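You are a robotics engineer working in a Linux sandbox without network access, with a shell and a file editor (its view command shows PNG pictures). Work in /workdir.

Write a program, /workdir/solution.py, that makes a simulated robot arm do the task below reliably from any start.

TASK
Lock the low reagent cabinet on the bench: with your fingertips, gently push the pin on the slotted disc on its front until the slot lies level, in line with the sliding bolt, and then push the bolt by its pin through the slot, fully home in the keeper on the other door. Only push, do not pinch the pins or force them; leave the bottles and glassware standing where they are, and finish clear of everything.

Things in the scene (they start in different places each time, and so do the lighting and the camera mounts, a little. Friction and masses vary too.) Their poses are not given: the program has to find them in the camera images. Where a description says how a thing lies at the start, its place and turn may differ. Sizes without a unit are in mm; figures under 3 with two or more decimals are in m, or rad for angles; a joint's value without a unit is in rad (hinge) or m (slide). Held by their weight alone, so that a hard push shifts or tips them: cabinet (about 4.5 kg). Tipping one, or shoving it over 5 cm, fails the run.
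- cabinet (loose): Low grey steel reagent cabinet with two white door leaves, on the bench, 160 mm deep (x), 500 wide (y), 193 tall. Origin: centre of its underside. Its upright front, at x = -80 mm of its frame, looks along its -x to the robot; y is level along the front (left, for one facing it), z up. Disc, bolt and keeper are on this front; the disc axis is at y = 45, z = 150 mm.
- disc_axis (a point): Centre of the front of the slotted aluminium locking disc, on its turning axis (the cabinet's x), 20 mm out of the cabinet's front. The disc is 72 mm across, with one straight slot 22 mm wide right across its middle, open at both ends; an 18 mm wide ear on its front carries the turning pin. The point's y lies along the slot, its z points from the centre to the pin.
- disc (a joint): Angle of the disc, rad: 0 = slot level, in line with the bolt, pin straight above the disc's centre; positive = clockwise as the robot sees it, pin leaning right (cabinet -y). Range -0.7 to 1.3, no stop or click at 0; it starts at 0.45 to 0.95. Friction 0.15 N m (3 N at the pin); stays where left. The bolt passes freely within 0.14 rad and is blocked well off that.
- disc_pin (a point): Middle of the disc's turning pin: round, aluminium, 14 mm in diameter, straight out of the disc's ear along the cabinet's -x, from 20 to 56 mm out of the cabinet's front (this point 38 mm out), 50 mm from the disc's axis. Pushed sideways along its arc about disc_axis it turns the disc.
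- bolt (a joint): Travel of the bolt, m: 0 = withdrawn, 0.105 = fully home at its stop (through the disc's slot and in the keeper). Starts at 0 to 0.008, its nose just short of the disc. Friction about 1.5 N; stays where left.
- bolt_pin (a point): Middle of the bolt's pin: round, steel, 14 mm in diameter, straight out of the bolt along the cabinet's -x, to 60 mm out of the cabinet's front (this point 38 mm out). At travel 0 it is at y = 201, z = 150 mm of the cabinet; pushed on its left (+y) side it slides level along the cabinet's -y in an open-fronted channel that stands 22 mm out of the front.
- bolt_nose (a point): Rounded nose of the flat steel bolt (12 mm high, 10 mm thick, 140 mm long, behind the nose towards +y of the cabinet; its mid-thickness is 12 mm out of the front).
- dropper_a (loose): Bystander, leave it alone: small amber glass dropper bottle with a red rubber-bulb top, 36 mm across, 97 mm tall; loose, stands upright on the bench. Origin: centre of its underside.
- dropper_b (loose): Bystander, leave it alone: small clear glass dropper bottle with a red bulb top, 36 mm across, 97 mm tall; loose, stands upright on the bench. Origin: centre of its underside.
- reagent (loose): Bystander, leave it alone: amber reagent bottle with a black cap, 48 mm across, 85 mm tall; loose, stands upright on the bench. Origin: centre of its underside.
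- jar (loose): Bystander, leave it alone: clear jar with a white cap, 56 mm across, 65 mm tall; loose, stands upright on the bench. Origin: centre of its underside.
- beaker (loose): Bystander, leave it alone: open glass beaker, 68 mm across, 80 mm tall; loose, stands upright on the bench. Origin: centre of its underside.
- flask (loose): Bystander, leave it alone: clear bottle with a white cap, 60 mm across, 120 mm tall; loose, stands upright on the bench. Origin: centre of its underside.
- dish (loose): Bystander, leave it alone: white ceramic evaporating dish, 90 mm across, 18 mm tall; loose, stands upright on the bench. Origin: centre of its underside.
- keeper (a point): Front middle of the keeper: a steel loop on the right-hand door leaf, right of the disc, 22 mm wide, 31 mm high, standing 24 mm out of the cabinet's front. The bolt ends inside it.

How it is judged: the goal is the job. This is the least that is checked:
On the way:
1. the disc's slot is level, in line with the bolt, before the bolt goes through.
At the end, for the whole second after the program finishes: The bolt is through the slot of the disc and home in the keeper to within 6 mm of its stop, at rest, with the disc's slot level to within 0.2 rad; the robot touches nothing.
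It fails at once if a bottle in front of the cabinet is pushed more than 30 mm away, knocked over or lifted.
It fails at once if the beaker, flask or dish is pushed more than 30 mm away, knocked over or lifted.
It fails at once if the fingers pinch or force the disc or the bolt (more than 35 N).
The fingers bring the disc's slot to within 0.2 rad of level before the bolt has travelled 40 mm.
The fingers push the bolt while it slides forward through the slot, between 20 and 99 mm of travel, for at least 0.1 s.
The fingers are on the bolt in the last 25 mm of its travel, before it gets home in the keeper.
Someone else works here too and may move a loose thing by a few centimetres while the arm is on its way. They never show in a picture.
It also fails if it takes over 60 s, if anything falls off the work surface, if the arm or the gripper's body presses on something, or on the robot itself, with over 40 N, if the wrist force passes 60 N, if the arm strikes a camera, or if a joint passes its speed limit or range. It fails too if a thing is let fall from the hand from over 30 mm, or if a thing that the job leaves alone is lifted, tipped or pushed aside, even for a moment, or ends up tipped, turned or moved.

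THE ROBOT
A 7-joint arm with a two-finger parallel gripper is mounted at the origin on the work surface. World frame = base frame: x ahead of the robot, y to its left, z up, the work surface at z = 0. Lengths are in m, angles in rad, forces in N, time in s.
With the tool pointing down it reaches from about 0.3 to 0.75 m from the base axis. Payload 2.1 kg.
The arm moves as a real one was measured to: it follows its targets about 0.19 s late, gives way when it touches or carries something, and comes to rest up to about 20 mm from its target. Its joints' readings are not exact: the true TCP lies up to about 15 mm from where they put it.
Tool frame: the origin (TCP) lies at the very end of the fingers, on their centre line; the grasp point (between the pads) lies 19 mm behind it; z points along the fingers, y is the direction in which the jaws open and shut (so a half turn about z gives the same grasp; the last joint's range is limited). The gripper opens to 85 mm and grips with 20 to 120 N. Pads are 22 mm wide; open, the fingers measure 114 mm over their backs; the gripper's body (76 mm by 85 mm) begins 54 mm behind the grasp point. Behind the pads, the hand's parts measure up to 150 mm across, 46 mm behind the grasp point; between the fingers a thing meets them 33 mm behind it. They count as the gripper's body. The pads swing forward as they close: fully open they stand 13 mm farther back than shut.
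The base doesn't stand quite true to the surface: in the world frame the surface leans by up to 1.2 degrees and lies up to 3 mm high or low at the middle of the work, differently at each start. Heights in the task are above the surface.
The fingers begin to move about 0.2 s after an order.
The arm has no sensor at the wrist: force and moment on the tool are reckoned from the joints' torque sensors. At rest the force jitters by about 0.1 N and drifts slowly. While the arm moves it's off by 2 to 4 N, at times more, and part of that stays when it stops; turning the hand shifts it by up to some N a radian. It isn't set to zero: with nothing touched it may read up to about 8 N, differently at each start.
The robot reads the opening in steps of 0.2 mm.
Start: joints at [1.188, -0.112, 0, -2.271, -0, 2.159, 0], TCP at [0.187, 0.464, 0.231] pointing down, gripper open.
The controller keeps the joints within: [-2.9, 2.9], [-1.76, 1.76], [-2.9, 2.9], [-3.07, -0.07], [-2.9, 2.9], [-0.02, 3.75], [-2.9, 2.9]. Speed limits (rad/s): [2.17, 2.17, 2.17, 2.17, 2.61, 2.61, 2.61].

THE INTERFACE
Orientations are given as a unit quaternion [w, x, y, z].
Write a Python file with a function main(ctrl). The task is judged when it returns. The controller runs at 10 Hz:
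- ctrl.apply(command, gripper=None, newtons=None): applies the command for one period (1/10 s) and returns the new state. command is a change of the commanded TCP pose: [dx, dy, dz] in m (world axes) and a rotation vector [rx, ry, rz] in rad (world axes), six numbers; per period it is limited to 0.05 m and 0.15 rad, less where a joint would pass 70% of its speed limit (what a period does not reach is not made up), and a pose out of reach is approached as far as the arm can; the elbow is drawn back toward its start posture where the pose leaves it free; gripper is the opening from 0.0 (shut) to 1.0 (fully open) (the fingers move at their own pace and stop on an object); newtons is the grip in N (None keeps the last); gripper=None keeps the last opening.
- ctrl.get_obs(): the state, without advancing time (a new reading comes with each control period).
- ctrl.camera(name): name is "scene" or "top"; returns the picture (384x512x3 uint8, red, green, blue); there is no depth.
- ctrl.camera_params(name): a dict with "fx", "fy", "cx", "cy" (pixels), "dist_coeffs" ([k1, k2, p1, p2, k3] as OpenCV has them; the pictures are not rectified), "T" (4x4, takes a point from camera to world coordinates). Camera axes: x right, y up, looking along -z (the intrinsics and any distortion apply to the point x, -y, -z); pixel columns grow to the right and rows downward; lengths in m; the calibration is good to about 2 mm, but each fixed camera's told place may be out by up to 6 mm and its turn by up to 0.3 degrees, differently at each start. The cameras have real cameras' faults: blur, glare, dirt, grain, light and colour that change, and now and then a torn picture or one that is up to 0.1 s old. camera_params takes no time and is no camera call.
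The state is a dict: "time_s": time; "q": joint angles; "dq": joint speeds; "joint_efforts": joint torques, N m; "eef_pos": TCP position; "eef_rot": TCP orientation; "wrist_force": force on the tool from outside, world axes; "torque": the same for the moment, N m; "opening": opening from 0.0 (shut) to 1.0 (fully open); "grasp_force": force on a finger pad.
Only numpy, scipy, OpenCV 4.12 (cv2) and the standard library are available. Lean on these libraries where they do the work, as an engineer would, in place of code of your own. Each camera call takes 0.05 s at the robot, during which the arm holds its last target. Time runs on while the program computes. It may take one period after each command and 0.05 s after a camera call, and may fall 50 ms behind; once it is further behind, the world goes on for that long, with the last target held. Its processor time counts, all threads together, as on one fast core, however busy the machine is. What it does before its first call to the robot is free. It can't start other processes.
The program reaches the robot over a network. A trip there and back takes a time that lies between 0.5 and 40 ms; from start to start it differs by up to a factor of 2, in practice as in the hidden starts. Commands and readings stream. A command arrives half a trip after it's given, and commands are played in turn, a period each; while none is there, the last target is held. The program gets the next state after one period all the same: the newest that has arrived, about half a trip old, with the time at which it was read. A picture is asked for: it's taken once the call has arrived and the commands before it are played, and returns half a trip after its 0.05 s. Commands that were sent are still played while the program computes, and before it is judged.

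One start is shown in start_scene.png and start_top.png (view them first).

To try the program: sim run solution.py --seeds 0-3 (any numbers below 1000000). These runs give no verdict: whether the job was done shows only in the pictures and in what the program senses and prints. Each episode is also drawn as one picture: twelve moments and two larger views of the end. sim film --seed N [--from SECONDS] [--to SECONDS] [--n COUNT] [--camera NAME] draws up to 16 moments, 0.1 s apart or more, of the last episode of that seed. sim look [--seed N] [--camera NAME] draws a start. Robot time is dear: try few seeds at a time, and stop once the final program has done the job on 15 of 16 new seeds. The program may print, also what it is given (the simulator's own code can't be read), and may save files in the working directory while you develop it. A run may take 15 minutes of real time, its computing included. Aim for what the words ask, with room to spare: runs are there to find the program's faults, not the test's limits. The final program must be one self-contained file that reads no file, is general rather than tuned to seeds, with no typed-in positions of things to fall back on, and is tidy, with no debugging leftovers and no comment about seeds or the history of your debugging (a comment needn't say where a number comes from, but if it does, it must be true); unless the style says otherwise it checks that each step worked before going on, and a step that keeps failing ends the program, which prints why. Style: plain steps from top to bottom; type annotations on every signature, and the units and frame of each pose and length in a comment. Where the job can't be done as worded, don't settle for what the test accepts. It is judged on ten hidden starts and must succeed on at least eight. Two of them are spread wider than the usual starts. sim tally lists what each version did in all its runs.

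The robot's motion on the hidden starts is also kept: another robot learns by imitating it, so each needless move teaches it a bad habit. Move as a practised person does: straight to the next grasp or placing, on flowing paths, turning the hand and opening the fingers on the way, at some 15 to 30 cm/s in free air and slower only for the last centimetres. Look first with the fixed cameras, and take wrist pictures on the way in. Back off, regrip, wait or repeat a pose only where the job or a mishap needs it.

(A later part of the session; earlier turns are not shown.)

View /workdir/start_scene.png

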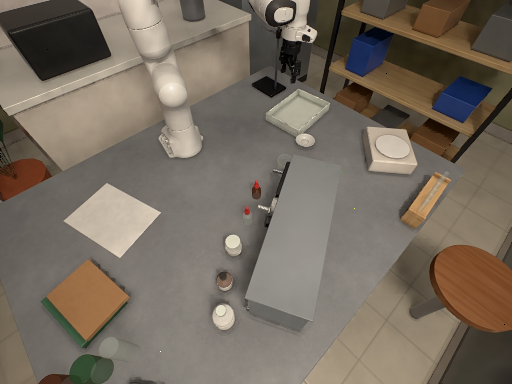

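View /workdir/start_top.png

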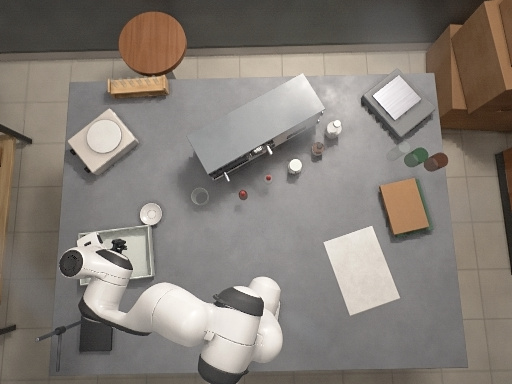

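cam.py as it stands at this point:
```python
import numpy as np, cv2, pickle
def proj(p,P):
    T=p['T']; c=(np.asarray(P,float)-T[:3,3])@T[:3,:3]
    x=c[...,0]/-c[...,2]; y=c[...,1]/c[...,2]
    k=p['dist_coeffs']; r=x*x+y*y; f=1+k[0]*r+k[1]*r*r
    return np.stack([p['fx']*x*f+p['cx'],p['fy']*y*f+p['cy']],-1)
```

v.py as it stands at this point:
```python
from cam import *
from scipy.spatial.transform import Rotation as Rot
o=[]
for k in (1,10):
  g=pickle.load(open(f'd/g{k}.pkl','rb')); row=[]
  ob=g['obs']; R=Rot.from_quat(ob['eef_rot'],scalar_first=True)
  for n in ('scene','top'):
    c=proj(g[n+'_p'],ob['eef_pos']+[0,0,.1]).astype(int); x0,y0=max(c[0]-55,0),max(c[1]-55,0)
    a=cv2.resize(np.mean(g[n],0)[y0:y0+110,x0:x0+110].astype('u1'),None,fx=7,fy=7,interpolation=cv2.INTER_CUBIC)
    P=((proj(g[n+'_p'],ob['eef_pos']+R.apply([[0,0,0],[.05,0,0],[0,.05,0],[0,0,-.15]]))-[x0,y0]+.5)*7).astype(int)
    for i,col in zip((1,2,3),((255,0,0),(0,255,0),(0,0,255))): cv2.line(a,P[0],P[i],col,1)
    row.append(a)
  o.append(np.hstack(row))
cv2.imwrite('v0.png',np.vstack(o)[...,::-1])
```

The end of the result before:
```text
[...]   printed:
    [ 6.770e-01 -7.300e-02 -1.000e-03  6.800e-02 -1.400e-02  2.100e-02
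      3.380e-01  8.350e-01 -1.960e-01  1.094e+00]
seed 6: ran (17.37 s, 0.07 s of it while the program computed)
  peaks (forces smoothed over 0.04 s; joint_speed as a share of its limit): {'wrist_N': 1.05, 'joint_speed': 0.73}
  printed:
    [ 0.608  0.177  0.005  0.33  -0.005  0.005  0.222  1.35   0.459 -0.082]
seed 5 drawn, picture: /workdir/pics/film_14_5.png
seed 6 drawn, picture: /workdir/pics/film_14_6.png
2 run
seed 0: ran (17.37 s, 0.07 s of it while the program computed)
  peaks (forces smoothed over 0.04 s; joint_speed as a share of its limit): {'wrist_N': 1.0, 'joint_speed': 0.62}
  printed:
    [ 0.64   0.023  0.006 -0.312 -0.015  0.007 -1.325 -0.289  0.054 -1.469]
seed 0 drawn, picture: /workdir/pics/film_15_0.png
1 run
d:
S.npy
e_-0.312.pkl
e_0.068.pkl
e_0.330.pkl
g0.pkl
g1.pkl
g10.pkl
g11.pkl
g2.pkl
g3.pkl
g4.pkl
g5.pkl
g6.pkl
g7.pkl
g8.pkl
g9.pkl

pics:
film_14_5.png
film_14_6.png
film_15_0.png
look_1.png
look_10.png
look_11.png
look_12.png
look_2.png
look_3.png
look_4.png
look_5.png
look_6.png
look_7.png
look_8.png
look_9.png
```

```bash
cd /workdir; cat > v.py <<'E'
from cam import *
import glob
from scipy.spatial.transform import Rotation as Rot
np.set_printoptions(precision=2,suppress=True,linewidth=200)
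o=[]
for f in sorted(glob.glob('d/e_*')):
  g=pickle.load(open(f,'rb'))
  for k in (0,1):
    row=[]
    for ob,im in [g['shots'][i] for i in (0,1,2,3,4,6)]:
      R=Rot.from_quat(ob['eef_rot'],scalar_first=True)
      c=proj(g['ps'][k],ob['eef_pos']+[0,0,.02]).astype(int); x0,y0=max(c[0]-40,0),max(c[1]-40,0)
      a=cv2.resize(im[k][y0:y0+80,x0:x0+80],None,fx=4,fy=4,interpolation=cv2.INTER_CUBIC)
      P=((proj(g['ps'][k],ob['eef_pos'])-[x0,y0]+.5)*4).astype(int); cv2.circle(a,P,2,(255,0,0),-1)
      row.append(a)
    o.append(np.hstack(row))
cv2.imwrite('v0.png',np.vstack(o)[...,::-1])
for p,q,ob in g['log']:
    print('%.2f'%ob['time_s'],p*1000,(ob['eef_pos']-p)*1000,(Rot.from_quat(ob['eef_rot'],scalar_first=True)*Rot.from_quat(q,scalar_first=True).inv()).as_rotvec(),ob['wrist_force'],ob['q'])
E
python3 v.py
```

View /workdir/v0.png

View /workdir/pics/film_14_6.png

```text
0.47 [188.01 461.72 228.02] [-1.42  1.68 -0.09] [-0.  0.  0.] [-0.19  2.7   0.16] [ 1.19 -0.1  -0.   -2.27 -0.    2.16 -0.  ]
0.57 [192.11 456.88 228.32] [-5.51  6.52 -0.39] [-0.01  0.01  0.02] [-0.13  2.53  0.3 ] [ 1.19 -0.1  -0.   -2.27  0.    2.16  0.  ]
0.67 [198.64 449.15 228.8 ] [-11.24  13.87  -0.91] [-0.01  0.01  0.03] [-0.73  2.65  0.71] [ 1.19 -0.1  -0.   -2.27  0.    2.16 -0.  ]
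0.77 [207.4  438.81 229.44] [-16.75  21.99  -2.28] [-0.02  0.02  0.05] [-2.01  3.51  0.96] [ 1.19 -0.1  -0.01 -2.27  0.    2.16 -0.  ]
0.87 [218.12 426.13 230.22] [-20.6   29.72  -4.27] [-0.03  0.04  0.06] [-1.49  4.29  1.08] [ 1.18 -0.11 -0.01 -2.28 -0.    2.17  0.  ]
0.97 [230.6  411.38 231.13] [-22.57  36.01  -5.97] [-0.04  0.04  0.08] [-1.98  2.77 -0.34] [ 1.16 -0.13 -0.03 -2.3  -0.01  2.18  0.  ]
1.07 [244.59 394.85 232.14] [-23.73  40.64  -6.8 ] [-0.04  0.05  0.09] [-1.59  3.95 -0.69] [ 1.14 -0.15 -0.04 -2.33 -0.02  2.2   0.  ]
1.17 [259.86 376.8  233.26] [-24.76  44.    -6.78] [-0.05  0.05  0.1 ] [-2.28  3.61  1.94] [ 1.12 -0.18 -0.05 -2.37 -0.03  2.22  0.01]
1.27 [276.18 357.51 234.44] [-25.89  46.42  -6.32] [-0.05  0.05  0.11] [-1.16  3.63  0.41] [ 1.1  -0.22 -0.07 -2.41 -0.05  2.24  0.02]
1.37 [293.31 337.26 235.69] [-26.96  47.98  -5.79] [-0.05  0.06  0.11] [-0.78  3.11  1.72] [ 1.06 -0.26 -0.08 -2.45 -0.07  2.27  0.02]
1.47 [311.03 316.32 236.98] [-27.79  48.75  -5.39] [-0.06  0.06  0.11] [-0.9   4.18  0.66] [ 1.03 -0.3  -0.1  -2.49 -0.09  2.29  0.03]
1.57 [329.09 294.97 238.3 ] [-28.33  48.79  -5.15] [-0.06  0.06  0.12] [-0.08  2.92  0.58] [ 0.99 -0.34 -0.12 -2.53 -0.11  2.32  0.03]
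1.67 [347.27 273.48 239.62] [-28.67  48.25  -4.98] [-0.06  0.06  0.12] [1.08 1.66 0.01] [ 0.95 -0.37 -0.14 -2.57 -0.13  2.35  0.04]
1.77 [365.34 252.13 240.94] [-28.79  47.14  -4.84] [-0.06  0.06  0.12] [-0.46  1.56 -0.59] [ 0.9  -0.4  -0.16 -2.6  -0.15  2.38  0.04]
1.87 [383.05 231.19 242.23] [-28.71  45.6   -4.63] [-0.05  0.06  0.12] [0.22 1.6  0.85] [ 0.85 -0.43 -0.18 -2.63 -0.16  2.42  0.04]
1.97 [400.18 210.94 243.48] [-28.48  43.73  -4.42] [-0.05  0.06  0.11] [0.93 1.82 0.91] [ 0.81 -0.45 -0.2  -2.65 -0.18  2.45  0.04]
2.07 [416.5  191.66 244.66] [-27.99  41.62  -4.16] [-0.05  0.05  0.1 ] [0.7  0.98 1.39] [ 0.76 -0.46 -0.22 -2.67 -0.19  2.48  0.04]
2.17 [431.77 173.61 245.78] [-27.15  39.22  -3.91] [-0.04  0.05  0.09] [1.62 1.45 1.8 ] [ 0.72 -0.46 -0.24 -2.68 -0.2   2.52  0.04]
2.27 [445.76 157.07 246.8 ] [-25.99  36.5   -3.52] [-0.04  0.05  0.08] [1.08 0.99 1.87] [ 0.68 -0.47 -0.26 -2.69 -0.2   2.55  0.04]
2.37 [458.24 142.33 247.7 ] [-24.99  33.26  -2.3 ] [-0.03  0.05  0.07] [1.77 0.93 1.01] [ 0.64 -0.47 -0.28 -2.69 -0.2   2.59  0.04]
2.47 [468.97 129.64 248.49] [-23.4   29.08  -0.63] [-0.02  0.04  0.06] [2.45 0.89 2.15] [ 0.61 -0.46 -0.29 -2.69 -0.2   2.61  0.03]
2.57 [477.72 119.3  249.12] [-21.08  24.06   0.31] [-0.02  0.03  0.05] [2.84 0.27 2.22] [ 0.58 -0.46 -0.31 -2.69 -0.2   2.64  0.02]
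2.67 [484.26 111.57 249.6 ] [-18.45  18.46  -0.01] [-0.02  0.03  0.04] [3.21 1.32 2.54] [ 0.56 -0.45 -0.32 -2.69 -0.2   2.67  0.02]
2.77 [488.35 106.73 249.9 ] [-15.52  12.83  -1.1 ] [-0.02  0.02  0.03] [ 1.53 -0.39  2.47] [ 0.54 -0.44 -0.33 -2.69 -0.2   2.69  0.01]
2.87 [489.77 105.06 250.  ] [-11.94   7.13  -2.25] [-0.01  0.02  0.01] [ 2.59 -0.58  2.34] [ 0.53 -0.43 -0.33 -2.69 -0.19  2.71  0.  ]
2.97 [489.77 105.06 250.  ] [-8.55  2.58 -2.92] [-0.01  0.01  0.  ] [ 3.22 -0.39  2.61] [ 0.52 -0.42 -0.33 -2.69 -0.18  2.72 -0.01]
3.07 [489.77 105.06 250.  ] [-6.58  0.37 -3.24] [-0.    0.01 -0.  ] [3.06 0.13 2.44] [ 0.51 -0.42 -0.33 -2.69 -0.17  2.72 -0.01]
3.17 [489.77 105.06 250.  ] [-5.78 -0.28 -3.37] [-0.    0.01 -0.01] [ 2.79 -0.38  2.74] [ 0.51 -0.41 -0.33 -2.69 -0.16  2.72 -0.02]
3.27 [489.77 105.06 250.  ] [-5.66 -0.06 -3.27] [-0.    0.01 -0.01] [ 3.02 -0.2   2.57] [ 0.5  -0.41 -0.33 -2.69 -0.15  2.72 -0.02]
3.37 [489.77 105.06 250.  ] [-5.7   0.33 -3.02] [-0.    0.01 -0.01] [ 3.15 -0.53  2.56] [ 0.49 -0.41 -0.32 -2.69 -0.15  2.72 -0.03]
3.47 [489.77 105.06 250.  ] [-5.75  0.55 -2.82] [-0.    0.01 -0.01] [ 3.43 -0.63  2.23] [ 0.49 -0.41 -0.31 -2.69 -0.14  2.72 -0.03]
3.73 [489.16 104.85 247.42] [-5.04  0.55 -0.16] [-0.    0.01 -0.01] [ 3.22 -0.76  2.41] [ 0.47 -0.41 -0.29 -2.69 -0.13  2.73 -0.04]
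3.83 [487.55 104.3  240.62] [-3.26  1.13  6.46] [-0.    0.01 -0.01] [ 3.18 -0.84  2.29] [ 0.47 -0.41 -0.29 -2.69 -0.12  2.73 -0.04]
3.92 [485.28 103.52 231.02] [-0.24  1.89 15.17] [-0.    0.01 -0.01] [ 3.13 -0.19  2.24] [ 0.47 -0.4  -0.29 -2.69 -0.12  2.73 -0.05]
4.03 [482.67 102.63 220.  ] [ 3.18  2.58 22.59] [ 0.    0.01 -0.01] [2.99 0.14 3.02] [ 0.46 -0.39 -0.28 -2.69 -0.11  2.75 -0.05]
4.12 [480.06 101.74 208.98] [ 5.06  3.02 25.57] [ 0.    0.01 -0.01] [ 3.11 -0.25  3.21] [ 0.46 -0.38 -0.28 -2.7  -0.1   2.77 -0.06]
4.22 [477.79 100.96 199.38] [ 5.14  3.07 24.03] [ 0.    0.01 -0.01] [ 3.46 -0.66  2.95] [ 0.45 -0.36 -0.28 -2.72 -0.09  2.81 -0.07]
4.33 [476.18 100.41 192.58] [ 3.94  2.83 18.97] [ 0.    0.01 -0.01] [ 2.1  -0.63  2.79] [ 0.45 -0.34 -0.28 -2.74 -0.08  2.85 -0.08]
4.42 [475.57 100.2  190.  ] [ 1.94  2.29 10.98] [-0.    0.01 -0.01] [ 2.03 -0.88  2.22] [ 0.45 -0.33 -0.28 -2.76 -0.07  2.88 -0.09]
4.53 [475.57 100.2  190.  ] [0.08 1.69 3.21] [-0.    0.01 -0.01] [ 2.06 -1.78  1.81] [ 0.45 -0.31 -0.28 -2.77 -0.06  2.9  -0.1 ]
4.62 [475.57 100.2  190.  ] [-0.67  1.39 -0.85] [-0.    0.01 -0.01] [ 1.67 -1.45  2.26] [ 0.45 -0.3  -0.28 -2.77 -0.06  2.91 -0.1 ]
4.72 [475.57 100.2  190.  ] [-0.63  1.37 -1.77] [-0.    0.02 -0.01] [ 1.69 -1.49  2.39] [ 0.44 -0.3  -0.27 -2.77 -0.05  2.91 -0.11]
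4.83 [475.57 100.2  190.  ] [-0.55  1.39 -1.6 ] [-0.    0.02 -0.01] [ 1.5  -1.38  2.57] [ 0.44 -0.3  -0.27 -2.77 -0.05  2.91 -0.11]
4.92 [475.57 100.2  190.  ] [-0.48  1.37 -1.44] [-0.    0.01 -0.01] [ 1.43 -1.47  2.38] [ 0.44 -0.3  -0.26 -2.77 -0.04  2.91 -0.11]
5.03 [475.57 100.2  190.  ] [-0.44  1.37 -1.31] [-0.    0.01 -0.01] [ 1.18 -1.5   2.61] [ 0.43 -0.3  -0.26 -2.77 -0.04  2.91 -0.12]
5.28 [475.57 100.2  190.  ] [-0.37  1.39 -1.07] [-0.    0.02 -0.01] [ 1.19 -1.62  2.38] [ 0.43 -0.3  -0.25 -2.77 -0.03  2.91 -0.12]
5.38 [475.57 100.2  190.  ] [ 0.01  1.5  -0.71] [-0.01  0.03 -0.01] [ 0.78 -1.19  2.5 ] [ 0.43 -0.3  -0.25 -2.77 -0.03  2.92 -0.13]
5.48 [475.57 100.2  190.  ] [1.15 1.76 0.14] [-0.01  0.05 -0.01] [ 1.29 -1.18  2.85] [ 0.43 -0.3  -0.25 -2.78 -0.02  2.93 -0.13]
5.58 [475.57 100.2  190.  ] [2.32 1.79 0.62] [-0.02  0.06 -0.01] [ 1.5  -1.89  2.9 ] [ 0.43 -0.3  -0.25 -2.79 -0.01  2.96 -0.14]
5.68 [475.57 100.2  190.  ] [3.02 1.45 0.54] [-0.02  0.06 -0.01] [ 2.3  -1.28  3.1 ] [ 0.43 -0.3  -0.25 -2.8   0.    3.   -0.15]
5.78 [475.57 100.2  190.  ] [3.19 0.64 0.14] [-0.02  0.06 -0.01] [ 0.99 -0.38  3.03] [ 0.43 -0.3  -0.25 -2.82  0.02  3.04 -0.17]
5.88 [475.57 100.2  190.  ] [ 2.99 -0.19 -0.3 ] [-0.02  0.05 -0.01] [ 2.3  -0.22  2.83] [ 0.43 -0.3  -0.26 -2.84  0.03  3.09 -0.18]
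5.98 [475.57 100.2  190.  ] [ 2.44 -0.54 -0.82] [-0.01  0.03 -0.01] [2.   0.   2.58] [ 0.45 -0.3  -0.27 -2.86  0.04  3.13 -0.2 ]
6.08 [475.57 100.2  190.  ] [ 1.63 -0.44 -1.47] [-0.01  0.02 -0.01] [2.25 0.44 3.04] [ 0.47 -0.3  -0.29 -2.87  0.05  3.16 -0.21]
6.18 [475.57 100.2  190.  ] [ 0.96 -0.22 -2.01] [-0.01  0.02 -0.01] [2.42 0.35 2.93] [ 0.48 -0.3  -0.3  -2.88  0.05  3.17 -0.21]
6.28 [475.57 100.2  190.  ] [ 0.87 -0.08 -2.05] [-0.01  0.02 -0.01] [2.67 0.67 3.44] [ 0.48 -0.3  -0.3  -2.88  0.05  3.17 -0.21]
6.38 [475.57 100.2  190.  ] [ 1.   -0.17 -1.93] [-0.01  0.02 -0.01] [2.58 0.67 3.22] [ 0.48 -0.3  -0.3  -2.88  0.05  3.17 -0.21]
6.48 [475.57 100.2  190.  ] [ 1.03 -0.29 -1.92] [-0.01  0.02 -0.01] [2.46 0.47 3.09] [ 0.48 -0.3  -0.3  -2.88  0.06  3.17 -0.21]
6.58 [475.57 100.2  190.  ] [ 1.06 -0.43 -1.94] [-0.01  0.02 -0.01] [2.39 0.55 2.97] [ 0.48 -0.3  -0.3  -2.88  0.06  3.17 -0.21]
6.84 [475.57 100.2  190.  ] [ 1.07 -0.58 -1.97] [-0.02  0.01 -0.01] [2.49 0.56 2.74] [ 0.48 -0.3  -0.3  -2.88  0.06  3.17 -0.22]
6.94 [475.57 100.2  190.  ] [ 0.96 -0.6  -2.33] [-0.04 -0.01 -0.01] [2.62 0.92 3.07] [ 0.49 -0.3  -0.31 -2.88  0.06  3.17 -0.22]
7.04 [475.57 100.2  190.  ] [ 0.49 -1.24 -4.12] [-0.08 -0.02 -0.01] [1.38 1.16 3.41] [ 0.53 -0.3  -0.35 -2.88  0.08  3.17 -0.23]
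7.14 [475.57 100.2  190.  ] [ 0.61 -2.84 -5.95] [-0.1  -0.04 -0.01] [1.03 0.18 3.3 ] [ 0.61 -0.31 -0.44 -2.88  0.1   3.17 -0.26]
7.24 [475.57 100.2  190.  ] [ 1.94 -4.96 -6.63] [-0.12 -0.06 -0.02] [ 1.17 -0.05  3.8 ] [ 0.7  -0.32 -0.56 -2.87  0.13  3.16 -0.3 ]
7.34 [475.57 100.2  190.  ] [ 2.55 -6.48 -7.4 ] [-0.13 -0.06 -0.02] [1.46 0.01 3.98] [ 0.8  -0.34 -0.67 -2.86  0.17  3.14 -0.35]
7.44 [475.57 100.2  190.  ] [ 2.83 -7.37 -7.34] [-0.11 -0.05 -0.02] [ 2.32 -0.23  3.47] [ 0.87 -0.37 -0.76 -2.84  0.21  3.1  -0.39]
7.54 [475.57 100.2  190.  ] [ 2.64 -7.81 -6.69] [-0.09 -0.03 -0.02] [ 2.66 -1.    3.19] [ 0.92 -0.39 -0.83 -2.83  0.24  3.06 -0.42]
7.64 [475.57 100.2  190.  ] [ 2.03 -7.83 -5.67] [-0.05 -0.02 -0.02] [ 2.98 -1.04  3.34] [ 0.95 -0.42 -0.87 -2.82  0.26  3.04 -0.45]
7.74 [475.57 100.2  190.  ] [ 1.18 -7.27 -4.47] [-0.04 -0.01 -0.02] [ 3.11 -0.19  3.27] [ 0.96 -0.43 -0.89 -2.82  0.27  3.03 -0.46]
7.84 [475.57 100.2  190.  ] [ 0.59 -6.33 -3.49] [-0.03 -0.01 -0.02] [2.73 0.19 3.11] [ 0.96 -0.44 -0.89 -2.82  0.28  3.02 -0.47]
7.94 [475.57 100.2  190.  ] [ 0.3  -5.83 -3.53] [-0.02 -0.01 -0.02] [2.66 0.05 3.35] [ 0.97 -0.44 -0.89 -2.82  0.29  3.02 -0.47]
8.04 [475.57 100.2  190.  ] [ 0.05 -5.56 -3.78] [-0.02 -0.01 -0.02] [ 2.62 -0.05  3.32] [ 0.97 -0.44 -0.89 -2.82  0.3   3.02 -0.48]
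8.14 [475.57 100.2  190.  ] [-0.1  -5.7  -4.02] [-0.02 -0.01 -0.02] [ 2.24 -0.34  3.47] [ 0.97 -0.44 -0.89 -2.82  0.3   3.02 -0.48]
8.39 [475.33 100.58 190.  ] [-0.13 -6.04 -4.24] [-0.02 -0.01 -0.02] [ 2.48 -0.07  3.28] [ 0.97 -0.44 -0.89 -2.82  0.32  3.02 -0.49]
8.49 [474.63 101.66 190.  ] [ 0.5  -6.79 -4.15] [-0.02 -0.01 -0.02] [ 2.54 -0.14  3.36] [ 0.97 -0.44 -0.89 -2.82  0.32  3.02 -0.49]
8.59 [473.53 103.36 190.  ] [ 1.44 -7.55 -3.87] [-0.02 -0.01 -0.02] [ 2.36 -0.27  3.6 ] [ 0.97 -0.44 -0.89 -2.82  0.33  3.02 -0.5 ]
8.69 [472.08 105.6  190.  ] [ 2.64 -7.99 -3.28] [-0.02 -0.01 -0.02] [2.07 0.2  3.29] [ 0.97 -0.44 -0.88 -2.82  0.33  3.02 -0.5 ]
8.79 [470.32 108.32 190.  ] [ 4.03 -8.03 -2.39] [-0.01 -0.01 -0.02] [ 1.91 -0.13  3.43] [ 0.97 -0.44 -0.87 -2.82  0.34  3.02 -0.5 ]
8.89 [468.31 111.42 190.  ] [ 5.6  -7.82 -1.28] [-0.01 -0.01 -0.02] [ 1.79 -1.06  3.7 ] [ 0.97 -0.44 -0.86 -2.82  0.35  3.02 -0.5 ]
8.99 [466.1  114.83 190.  ] [ 7.23 -7.42 -0.03] [-0.01 -0.01 -0.01] [2.4  0.11 3.29] [ 0.97 -0.44 -0.85 -2.82  0.36  3.02 -0.5 ]
9.09 [463.74 118.48 190.  ] [ 8.34 -7.17  0.8 ] [-0.01 -0.01 -0.01] [ 2.85 -0.51  3.15] [ 0.97 -0.44 -0.84 -2.82  0.36  3.02 -0.5 ]
9.19 [461.28 122.28 190.  ] [ 8.64 -7.27  0.87] [-0.01 -0.01 -0.  ] [ 2.3  -1.28  2.09] [ 0.96 -0.44 -0.83 -2.83  0.37  3.02 -0.5 ]
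9.29 [458.77 126.16 190.  ] [ 8.45 -7.51  0.51] [-0.01 -0.01  0.  ] [ 3.09 -2.54  2.8 ] [ 0.96 -0.44 -0.81 -2.83  0.38  3.02 -0.5 ]
9.39 [456.25 130.04 190.  ] [ 8.08 -7.66  0.02] [-0.01 -0.    0.01] [ 3.06 -3.22  2.24] [ 0.95 -0.44 -0.79 -2.84  0.39  3.02 -0.5 ]
9.49 [453.79 133.85 190.  ] [ 7.63 -7.63 -0.46] [-0.01 -0.    0.01] [ 3.   -2.86  2.31] [ 0.95 -0.44 -0.78 -2.84  0.39  3.02 -0.5 ]
9.59 [451.43 137.49 190.  ] [ 7.13 -7.39 -0.9 ] [-0.01 -0.    0.02] [ 3.71 -2.09  3.07] [ 0.94 -0.44 -0.76 -2.85  0.4   3.02 -0.5 ]
9.69 [449.22 140.91 190.  ] [ 6.51 -6.85 -1.29] [-0.01  0.    0.02] [ 2.72 -1.69  3.12] [ 0.94 -0.44 -0.75 -2.85  0.41  3.02 -0.49]
9.79 [447.21 144.01 190.  ] [ 6.02 -6.12 -1.46] [-0.01  0.    0.02] [ 2.66 -1.82  2.69] [ 0.93 -0.44 -0.73 -2.85  0.41  3.02 -0.49]
9.89 [445.46 146.72 190.  ] [ 5.58 -5.32 -1.55] [-0.01  0.    0.02] [ 2.19 -0.98  2.45] [ 0.93 -0.44 -0.72 -2.86  0.41  3.02 -0.48]
9.99 [444.   148.97 190.  ] [ 4.99 -4.35 -1.69] [-0.01  0.    0.02] [2.2  0.17 2.34] [ 0.93 -0.44 -0.7  -2.86  0.42  3.03 -0.47]
10.09 [442.9  150.67 190.  ] [ 4.31 -3.32 -1.82] [-0.01  0.    0.02] [1.75 1.17 3.11] [ 0.93 -0.44 -0.69 -2.87  0.42  3.03 -0.47]
10.19 [442.2  151.74 190.  ] [ 3.52 -2.19 -1.96] [-0.01  0.01  0.02] [2.04 0.39 3.77] [ 0.93 -0.44 -0.68 -2.87  0.42  3.04 -0.46]
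10.29 [441.96 152.12 190.  ] [ 2.66 -0.94 -2.05] [-0.02  0.01  0.02] [ 2.05 -0.01  3.31] [ 0.93 -0.44 -0.68 -2.87  0.42  3.04 -0.46]
10.39 [441.96 152.12 190.  ] [ 1.95  0.05 -2.14] [-0.02  0.01  0.02] [ 1.58 -0.32  3.36] [ 0.93 -0.44 -0.67 -2.88  0.42  3.04 -0.45]
10.49 [441.96 152.12 190.  ] [ 1.64  0.39 -2.2 ] [-0.02  0.01  0.02] [ 1.84 -0.15  3.44] [ 0.92 -0.44 -0.67 -2.88  0.43  3.04 -0.45]
10.59 [441.96 152.12 190.  ] [ 1.62  0.33 -2.21] [-0.02  0.01  0.02] [ 1.64 -0.26  3.62] [ 0.92 -0.44 -0.67 -2.88  0.43  3.04 -0.45]
10.69 [441.96 152.12 190.  ] [ 1.67  0.18 -2.21] [-0.02  0.01  0.02] [ 1.27 -0.14  3.83] [ 0.92 -0.44 -0.67 -2.88  0.43  3.04 -0.45]
10.79 [441.96 152.12 190.  ] [ 1.69  0.11 -2.2 ] [-0.01  0.01  0.02] [ 1.22 -0.15  3.88] [ 0.92 -0.44 -0.67 -2.88  0.43  3.04 -0.45]
10.89 [441.96 152.12 190.  ] [ 1.68  0.14 -2.18] [-0.01  0.01  0.02] [ 1.25 -0.1   3.78] [ 0.92 -0.44 -0.67 -2.88  0.43  3.04 -0.45]
11.14 [441.14 154.53 189.75] [ 2.46 -2.17 -1.87] [-0.01  0.01  0.02] [ 1.17 -0.32  3.71] [ 0.92 -0.44 -0.67 -2.88  0.43  3.04 -0.45]
11.24 [438.82 161.31 189.03] [ 4.59 -8.47 -0.88] [0.01 0.01 0.02] [ 1.42 -0.77  3.86] [ 0.92 -0.44 -0.67 -2.88  0.43  3.04 -0.45]
11.34 [435.23 171.8  187.92] [  6.92 -16.01   1.55] [0.04 0.01 0.02] [ 1.74 -1.51  3.95] [ 0.91 -0.44 -0.64 -2.88  0.43  3.04 -0.44]
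11.44 [430.61 185.31 186.49] [  8.7  -22.4    5.28] [0.07 0.01 0.02] [ 2.06 -1.57  3.48] [ 0.88 -0.43 -0.59 -2.88  0.43  3.05 -0.41]
11.54 [425.18 201.18 184.81] [  9.88 -26.76   9.29] [0.09 0.01 0.02] [ 2.55 -1.57  2.95] [ 0.83 -0.42 -0.49 -2.89  0.42  3.06 -0.36]
11.64 [419.17 218.73 182.96] [ 10.82 -30.04  12.22] [0.11 0.02 0.02] [ 2.3  -1.73  3.66] [ 0.75 -0.4  -0.35 -2.89  0.39  3.06 -0.27]
11.74 [412.83 237.29 181.  ] [ 11.37 -34.68  12.54] [0.13 0.02 0.02] [2.34 0.09 4.24] [ 0.65 -0.37 -0.19 -2.89  0.35  3.07 -0.18]
11.84 [406.36 256.18 179.  ] [ 11.64 -41.91  10.79] [0.14 0.02 0.01] [ 1.93 -0.14  2.66] [ 0.54 -0.35 -0.03 -2.89  0.29  3.07 -0.08]
11.94 [400.01 274.74 177.04] [ 13.38 -49.95   9.94] [0.16 0.02 0.01] [ 1.86 -1.05  2.42] [ 0.43 -0.34  0.12 -2.89  0.23  3.07  0.02]
12.04 [394.01 292.29 175.19] [ 16.43 -55.73  10.74] [0.17 0.01 0.01] [ 1.54 -0.1   3.31] [ 0.32 -0.34  0.27 -2.88  0.16  3.07  0.12]
12.14 [388.58 308.16 173.51] [ 18.18 -57.92  11.03] [0.19 0.01 0.01] [ 1.2  -1.55  1.97] [ 0.2  -0.34  0.42 -2.86  0.09  3.06  0.22]
12.24 [383.96 321.67 172.08] [ 17.71 -55.94   9.64] [0.19 0.01 0.02] [ 2.39 -1.66  3.14] [ 0.1  -0.34  0.57 -2.83  0.02  3.03  0.33]
12.34 [380.37 332.16 170.97] [ 15.56 -50.37   7.54] [0.18 0.02 0.02] [ 1.78 -1.73  4.72] [ 0.01 -0.34  0.7  -2.8  -0.06  2.99  0.43]
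12.44 [378.05 338.94 170.25] [ 12.5  -43.11   5.85] [0.16 0.02 0.02] [2.26 0.17 3.85] [-0.06 -0.34  0.81 -2.76 -0.12  2.95  0.52]
12.54 [377.23 341.35 170.  ] [  9.33 -35.09   5.04] [0.14 0.02 0.02] [ 3.33 -1.    4.07] [-0.1  -0.34  0.88 -2.74 -0.17  2.91  0.58]
12.64 [377.23 341.35 170.  ] [  7.22 -28.79   5.21] [0.12 0.02 0.02] [ 2.62 -1.15  2.31] [-0.13 -0.34  0.92 -2.72 -0.2   2.88  0.62]
12.74 [377.23 341.35 170.  ] [  7.   -26.62   6.13] [0.11 0.01 0.02] [ 2.28 -1.06  1.78] [-0.13 -0.34  0.93 -2.71 -0.22  2.87  0.64]
12.84 [377.23 341.35 170.  ] [  7.46 -26.72   6.53] [0.11 0.01 0.02] [ 2.58 -1.2   1.51] [-0.13 -0.34  0.93 -2.7  -0.24  2.87  0.65]
12.94 [377.23 341.35 170.  ] [  7.72 -27.24   6.29] [0.1  0.01 0.02] [ 2.53 -0.67  1.7 ] [-0.13 -0.33  0.93 -2.7  -0.25  2.87  0.66]
13.04 [377.23 341.35 170.  ] [  8.57 -28.25   6.1 ] [0.1  0.01 0.02] [ 2.22 -0.69  1.15] [-0.13 -0.33  0.92 -2.7  -0.26  2.87  0.67]
13.14 [377.23 341.35 170.  ] [  9.88 -29.4    6.06] [0.1  0.   0.02] [ 2.32 -0.47  1.28] [-0.13 -0.33  0.92 -2.7  -0.28  2.87  0.68]
13.40 [377.48 340.6  170.  ] [ 10.88 -29.26   5.69] [0.1  0.01 0.02] [ 2.68 -0.79  1.37] [-0.12 -0.32  0.9  -2.7  -0.3   2.86  0.69]
13.50 [378.22 338.44 170.  ] [ 10.07 -27.02   5.57] [0.1  0.01 0.02] [ 2.51 -0.72  1.37] [-0.12 -0.32  0.9  -2.7  -0.3   2.86  0.69]
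13.60 [379.39 335.03 170.  ] [  9.24 -24.16   5.95] [0.1  0.01 0.02] [ 2.24 -0.93  1.67] [-0.11 -0.32  0.89 -2.7  -0.31  2.86  0.7 ]
13.70 [380.93 330.53 170.  ] [  8.83 -20.97   6.8 ] [0.1  0.01 0.02] [ 2.15 -1.06  1.49] [-0.1  -0.31  0.87 -2.7  -0.32  2.86  0.7 ]
13.80 [382.79 325.09 170.  ] [  9.04 -17.73   7.93] [0.1  0.01 0.02] [ 1.69 -0.85  2.22] [-0.09 -0.31  0.85 -2.7  -0.33  2.86  0.7 ]
13.90 [384.92 318.87 170.  ] [  9.58 -14.69   9.01] [0.1  0.01 0.02] [ 2.24 -0.99  2.23] [-0.08 -0.31  0.83 -2.7  -0.34  2.86  0.7 ]
14.00 [387.26 312.03 170.  ] [  9.73 -12.73   9.29] [0.1  0.01 0.01] [ 2.09 -0.37  1.62] [-0.07 -0.31  0.8  -2.7  -0.35  2.86  0.7 ]
14.10 [389.76 304.72 170.  ] [  9.31 -11.78   8.88] [0.1  0.01 0.  ] [1.72 0.45 2.28] [-0.05 -0.31  0.77 -2.71 -0.36  2.86  0.7 ]
14.20 [392.37 297.09 170.  ] [  8.6  -11.27   8.1 ] [ 0.1   0.01 -0.01] [1.94 0.55 2.08] [-0.04 -0.31  0.74 -2.72 -0.36  2.86  0.7 ]
14.30 [395.03 289.31 170.  ] [  8.06 -11.22   7.23] [ 0.1   0.02 -0.01] [1.82 0.86 3.11] [-0.03 -0.31  0.71 -2.72 -0.37  2.86  0.69]
14.40 [397.69 281.53 170.  ] [  7.89 -11.67   6.46] [ 0.1   0.02 -0.01] [2.15 0.79 2.61] [-0.02 -0.31  0.68 -2.73 -0.37  2.86  0.67]
14.50 [400.3  273.91 170.  ] [  8.1  -12.14   5.92] [ 0.09  0.02 -0.02] [1.25 0.49 2.84] [-0.01 -0.31  0.65 -2.74 -0.37  2.86  0.65]
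14.60 [402.8 266.6 170. ] [  8.56 -12.55   5.51] [ 0.09  0.02 -0.02] [0.26 0.93 3.38] [ 0.   -0.31  0.62 -2.75 -0.38  2.87  0.64]
14.70 [405.14 259.76 170.  ] [  9.06 -13.27   5.02] [ 0.09  0.03 -0.02] [ 1.77 -0.26  3.27] [ 0.01 -0.31  0.6  -2.75 -0.38  2.88  0.62]
14.80 [407.27 253.54 170.  ] [  9.57 -14.29   4.56] [ 0.09  0.03 -0.02] [ 1.91 -0.27  3.74] [ 0.01 -0.31  0.57 -2.76 -0.38  2.89  0.6 ]
14.90 [409.13 248.1  170.  ] [ 10.16 -15.63   4.17] [ 0.09  0.03 -0.02] [1.54 1.04 4.22] [ 0.02 -0.31  0.55 -2.77 -0.39  2.9   0.59]
15.00 [410.67 243.6  170.  ] [ 10.83 -17.25   3.88] [ 0.09  0.03 -0.02] [2.1  0.12 2.84] [ 0.02 -0.31  0.52 -2.77 -0.39  2.9   0.57]
15.10 [411.83 240.19 170.  ] [ 11.55 -19.2    3.65] [ 0.09  0.03 -0.02] [2.16 0.32 2.7 ] [ 0.03 -0.31  0.51 -2.78 -0.39  2.91  0.56]
15.20 [412.57 238.03 170.  ] [ 12.36 -21.48   3.5 ] [ 0.09  0.03 -0.02] [2.45 0.15 3.35] [ 0.03 -0.31  0.49 -2.78 -0.39  2.91  0.55]
15.30 [412.83 237.27 170.  ] [ 13.23 -24.05   3.39] [ 0.09  0.03 -0.02] [ 2.5  -0.23  2.98] [ 0.03 -0.31  0.48 -2.79 -0.4   2.92  0.54]
15.40 [412.83 237.27 170.  ] [ 13.89 -26.13   3.33] [ 0.09  0.03 -0.02] [3.07 0.19 3.13] [ 0.04 -0.31  0.47 -2.79 -0.4   2.92  0.54]
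15.50 [412.83 237.27 170.  ] [ 14.06 -26.94   3.31] [ 0.09  0.03 -0.02] [3.01 0.25 3.11] [ 0.04 -0.31  0.46 -2.79 -0.4   2.92  0.54]
15.60 [412.83 237.27 170.  ] [ 13.99 -26.9    3.37] [ 0.09  0.03 -0.02] [2.81 0.38 2.96] [ 0.04 -0.31  0.46 -2.79 -0.4   2.92  0.54]
15.70 [412.83 237.27 170.  ] [ 13.9  -26.65   3.48] [ 0.09  0.03 -0.01] [2.95 0.69 3.16] [ 0.04 -0.31  0.46 -2.79 -0.41  2.92  0.54]
15.80 [412.83 237.27 170.  ] [ 13.9  -26.62   3.59] [ 0.09  0.03 -0.01] [3.17 0.82 2.84] [ 0.05 -0.31  0.46 -2.79 -0.41  2.92  0.54]
15.90 [412.83 237.27 170.  ] [ 13.96 -26.7    3.71] [ 0.09  0.03 -0.01] [3.31 0.75 2.6 ] [ 0.05 -0.31  0.45 -2.79 -0.41  2.92  0.54]
```

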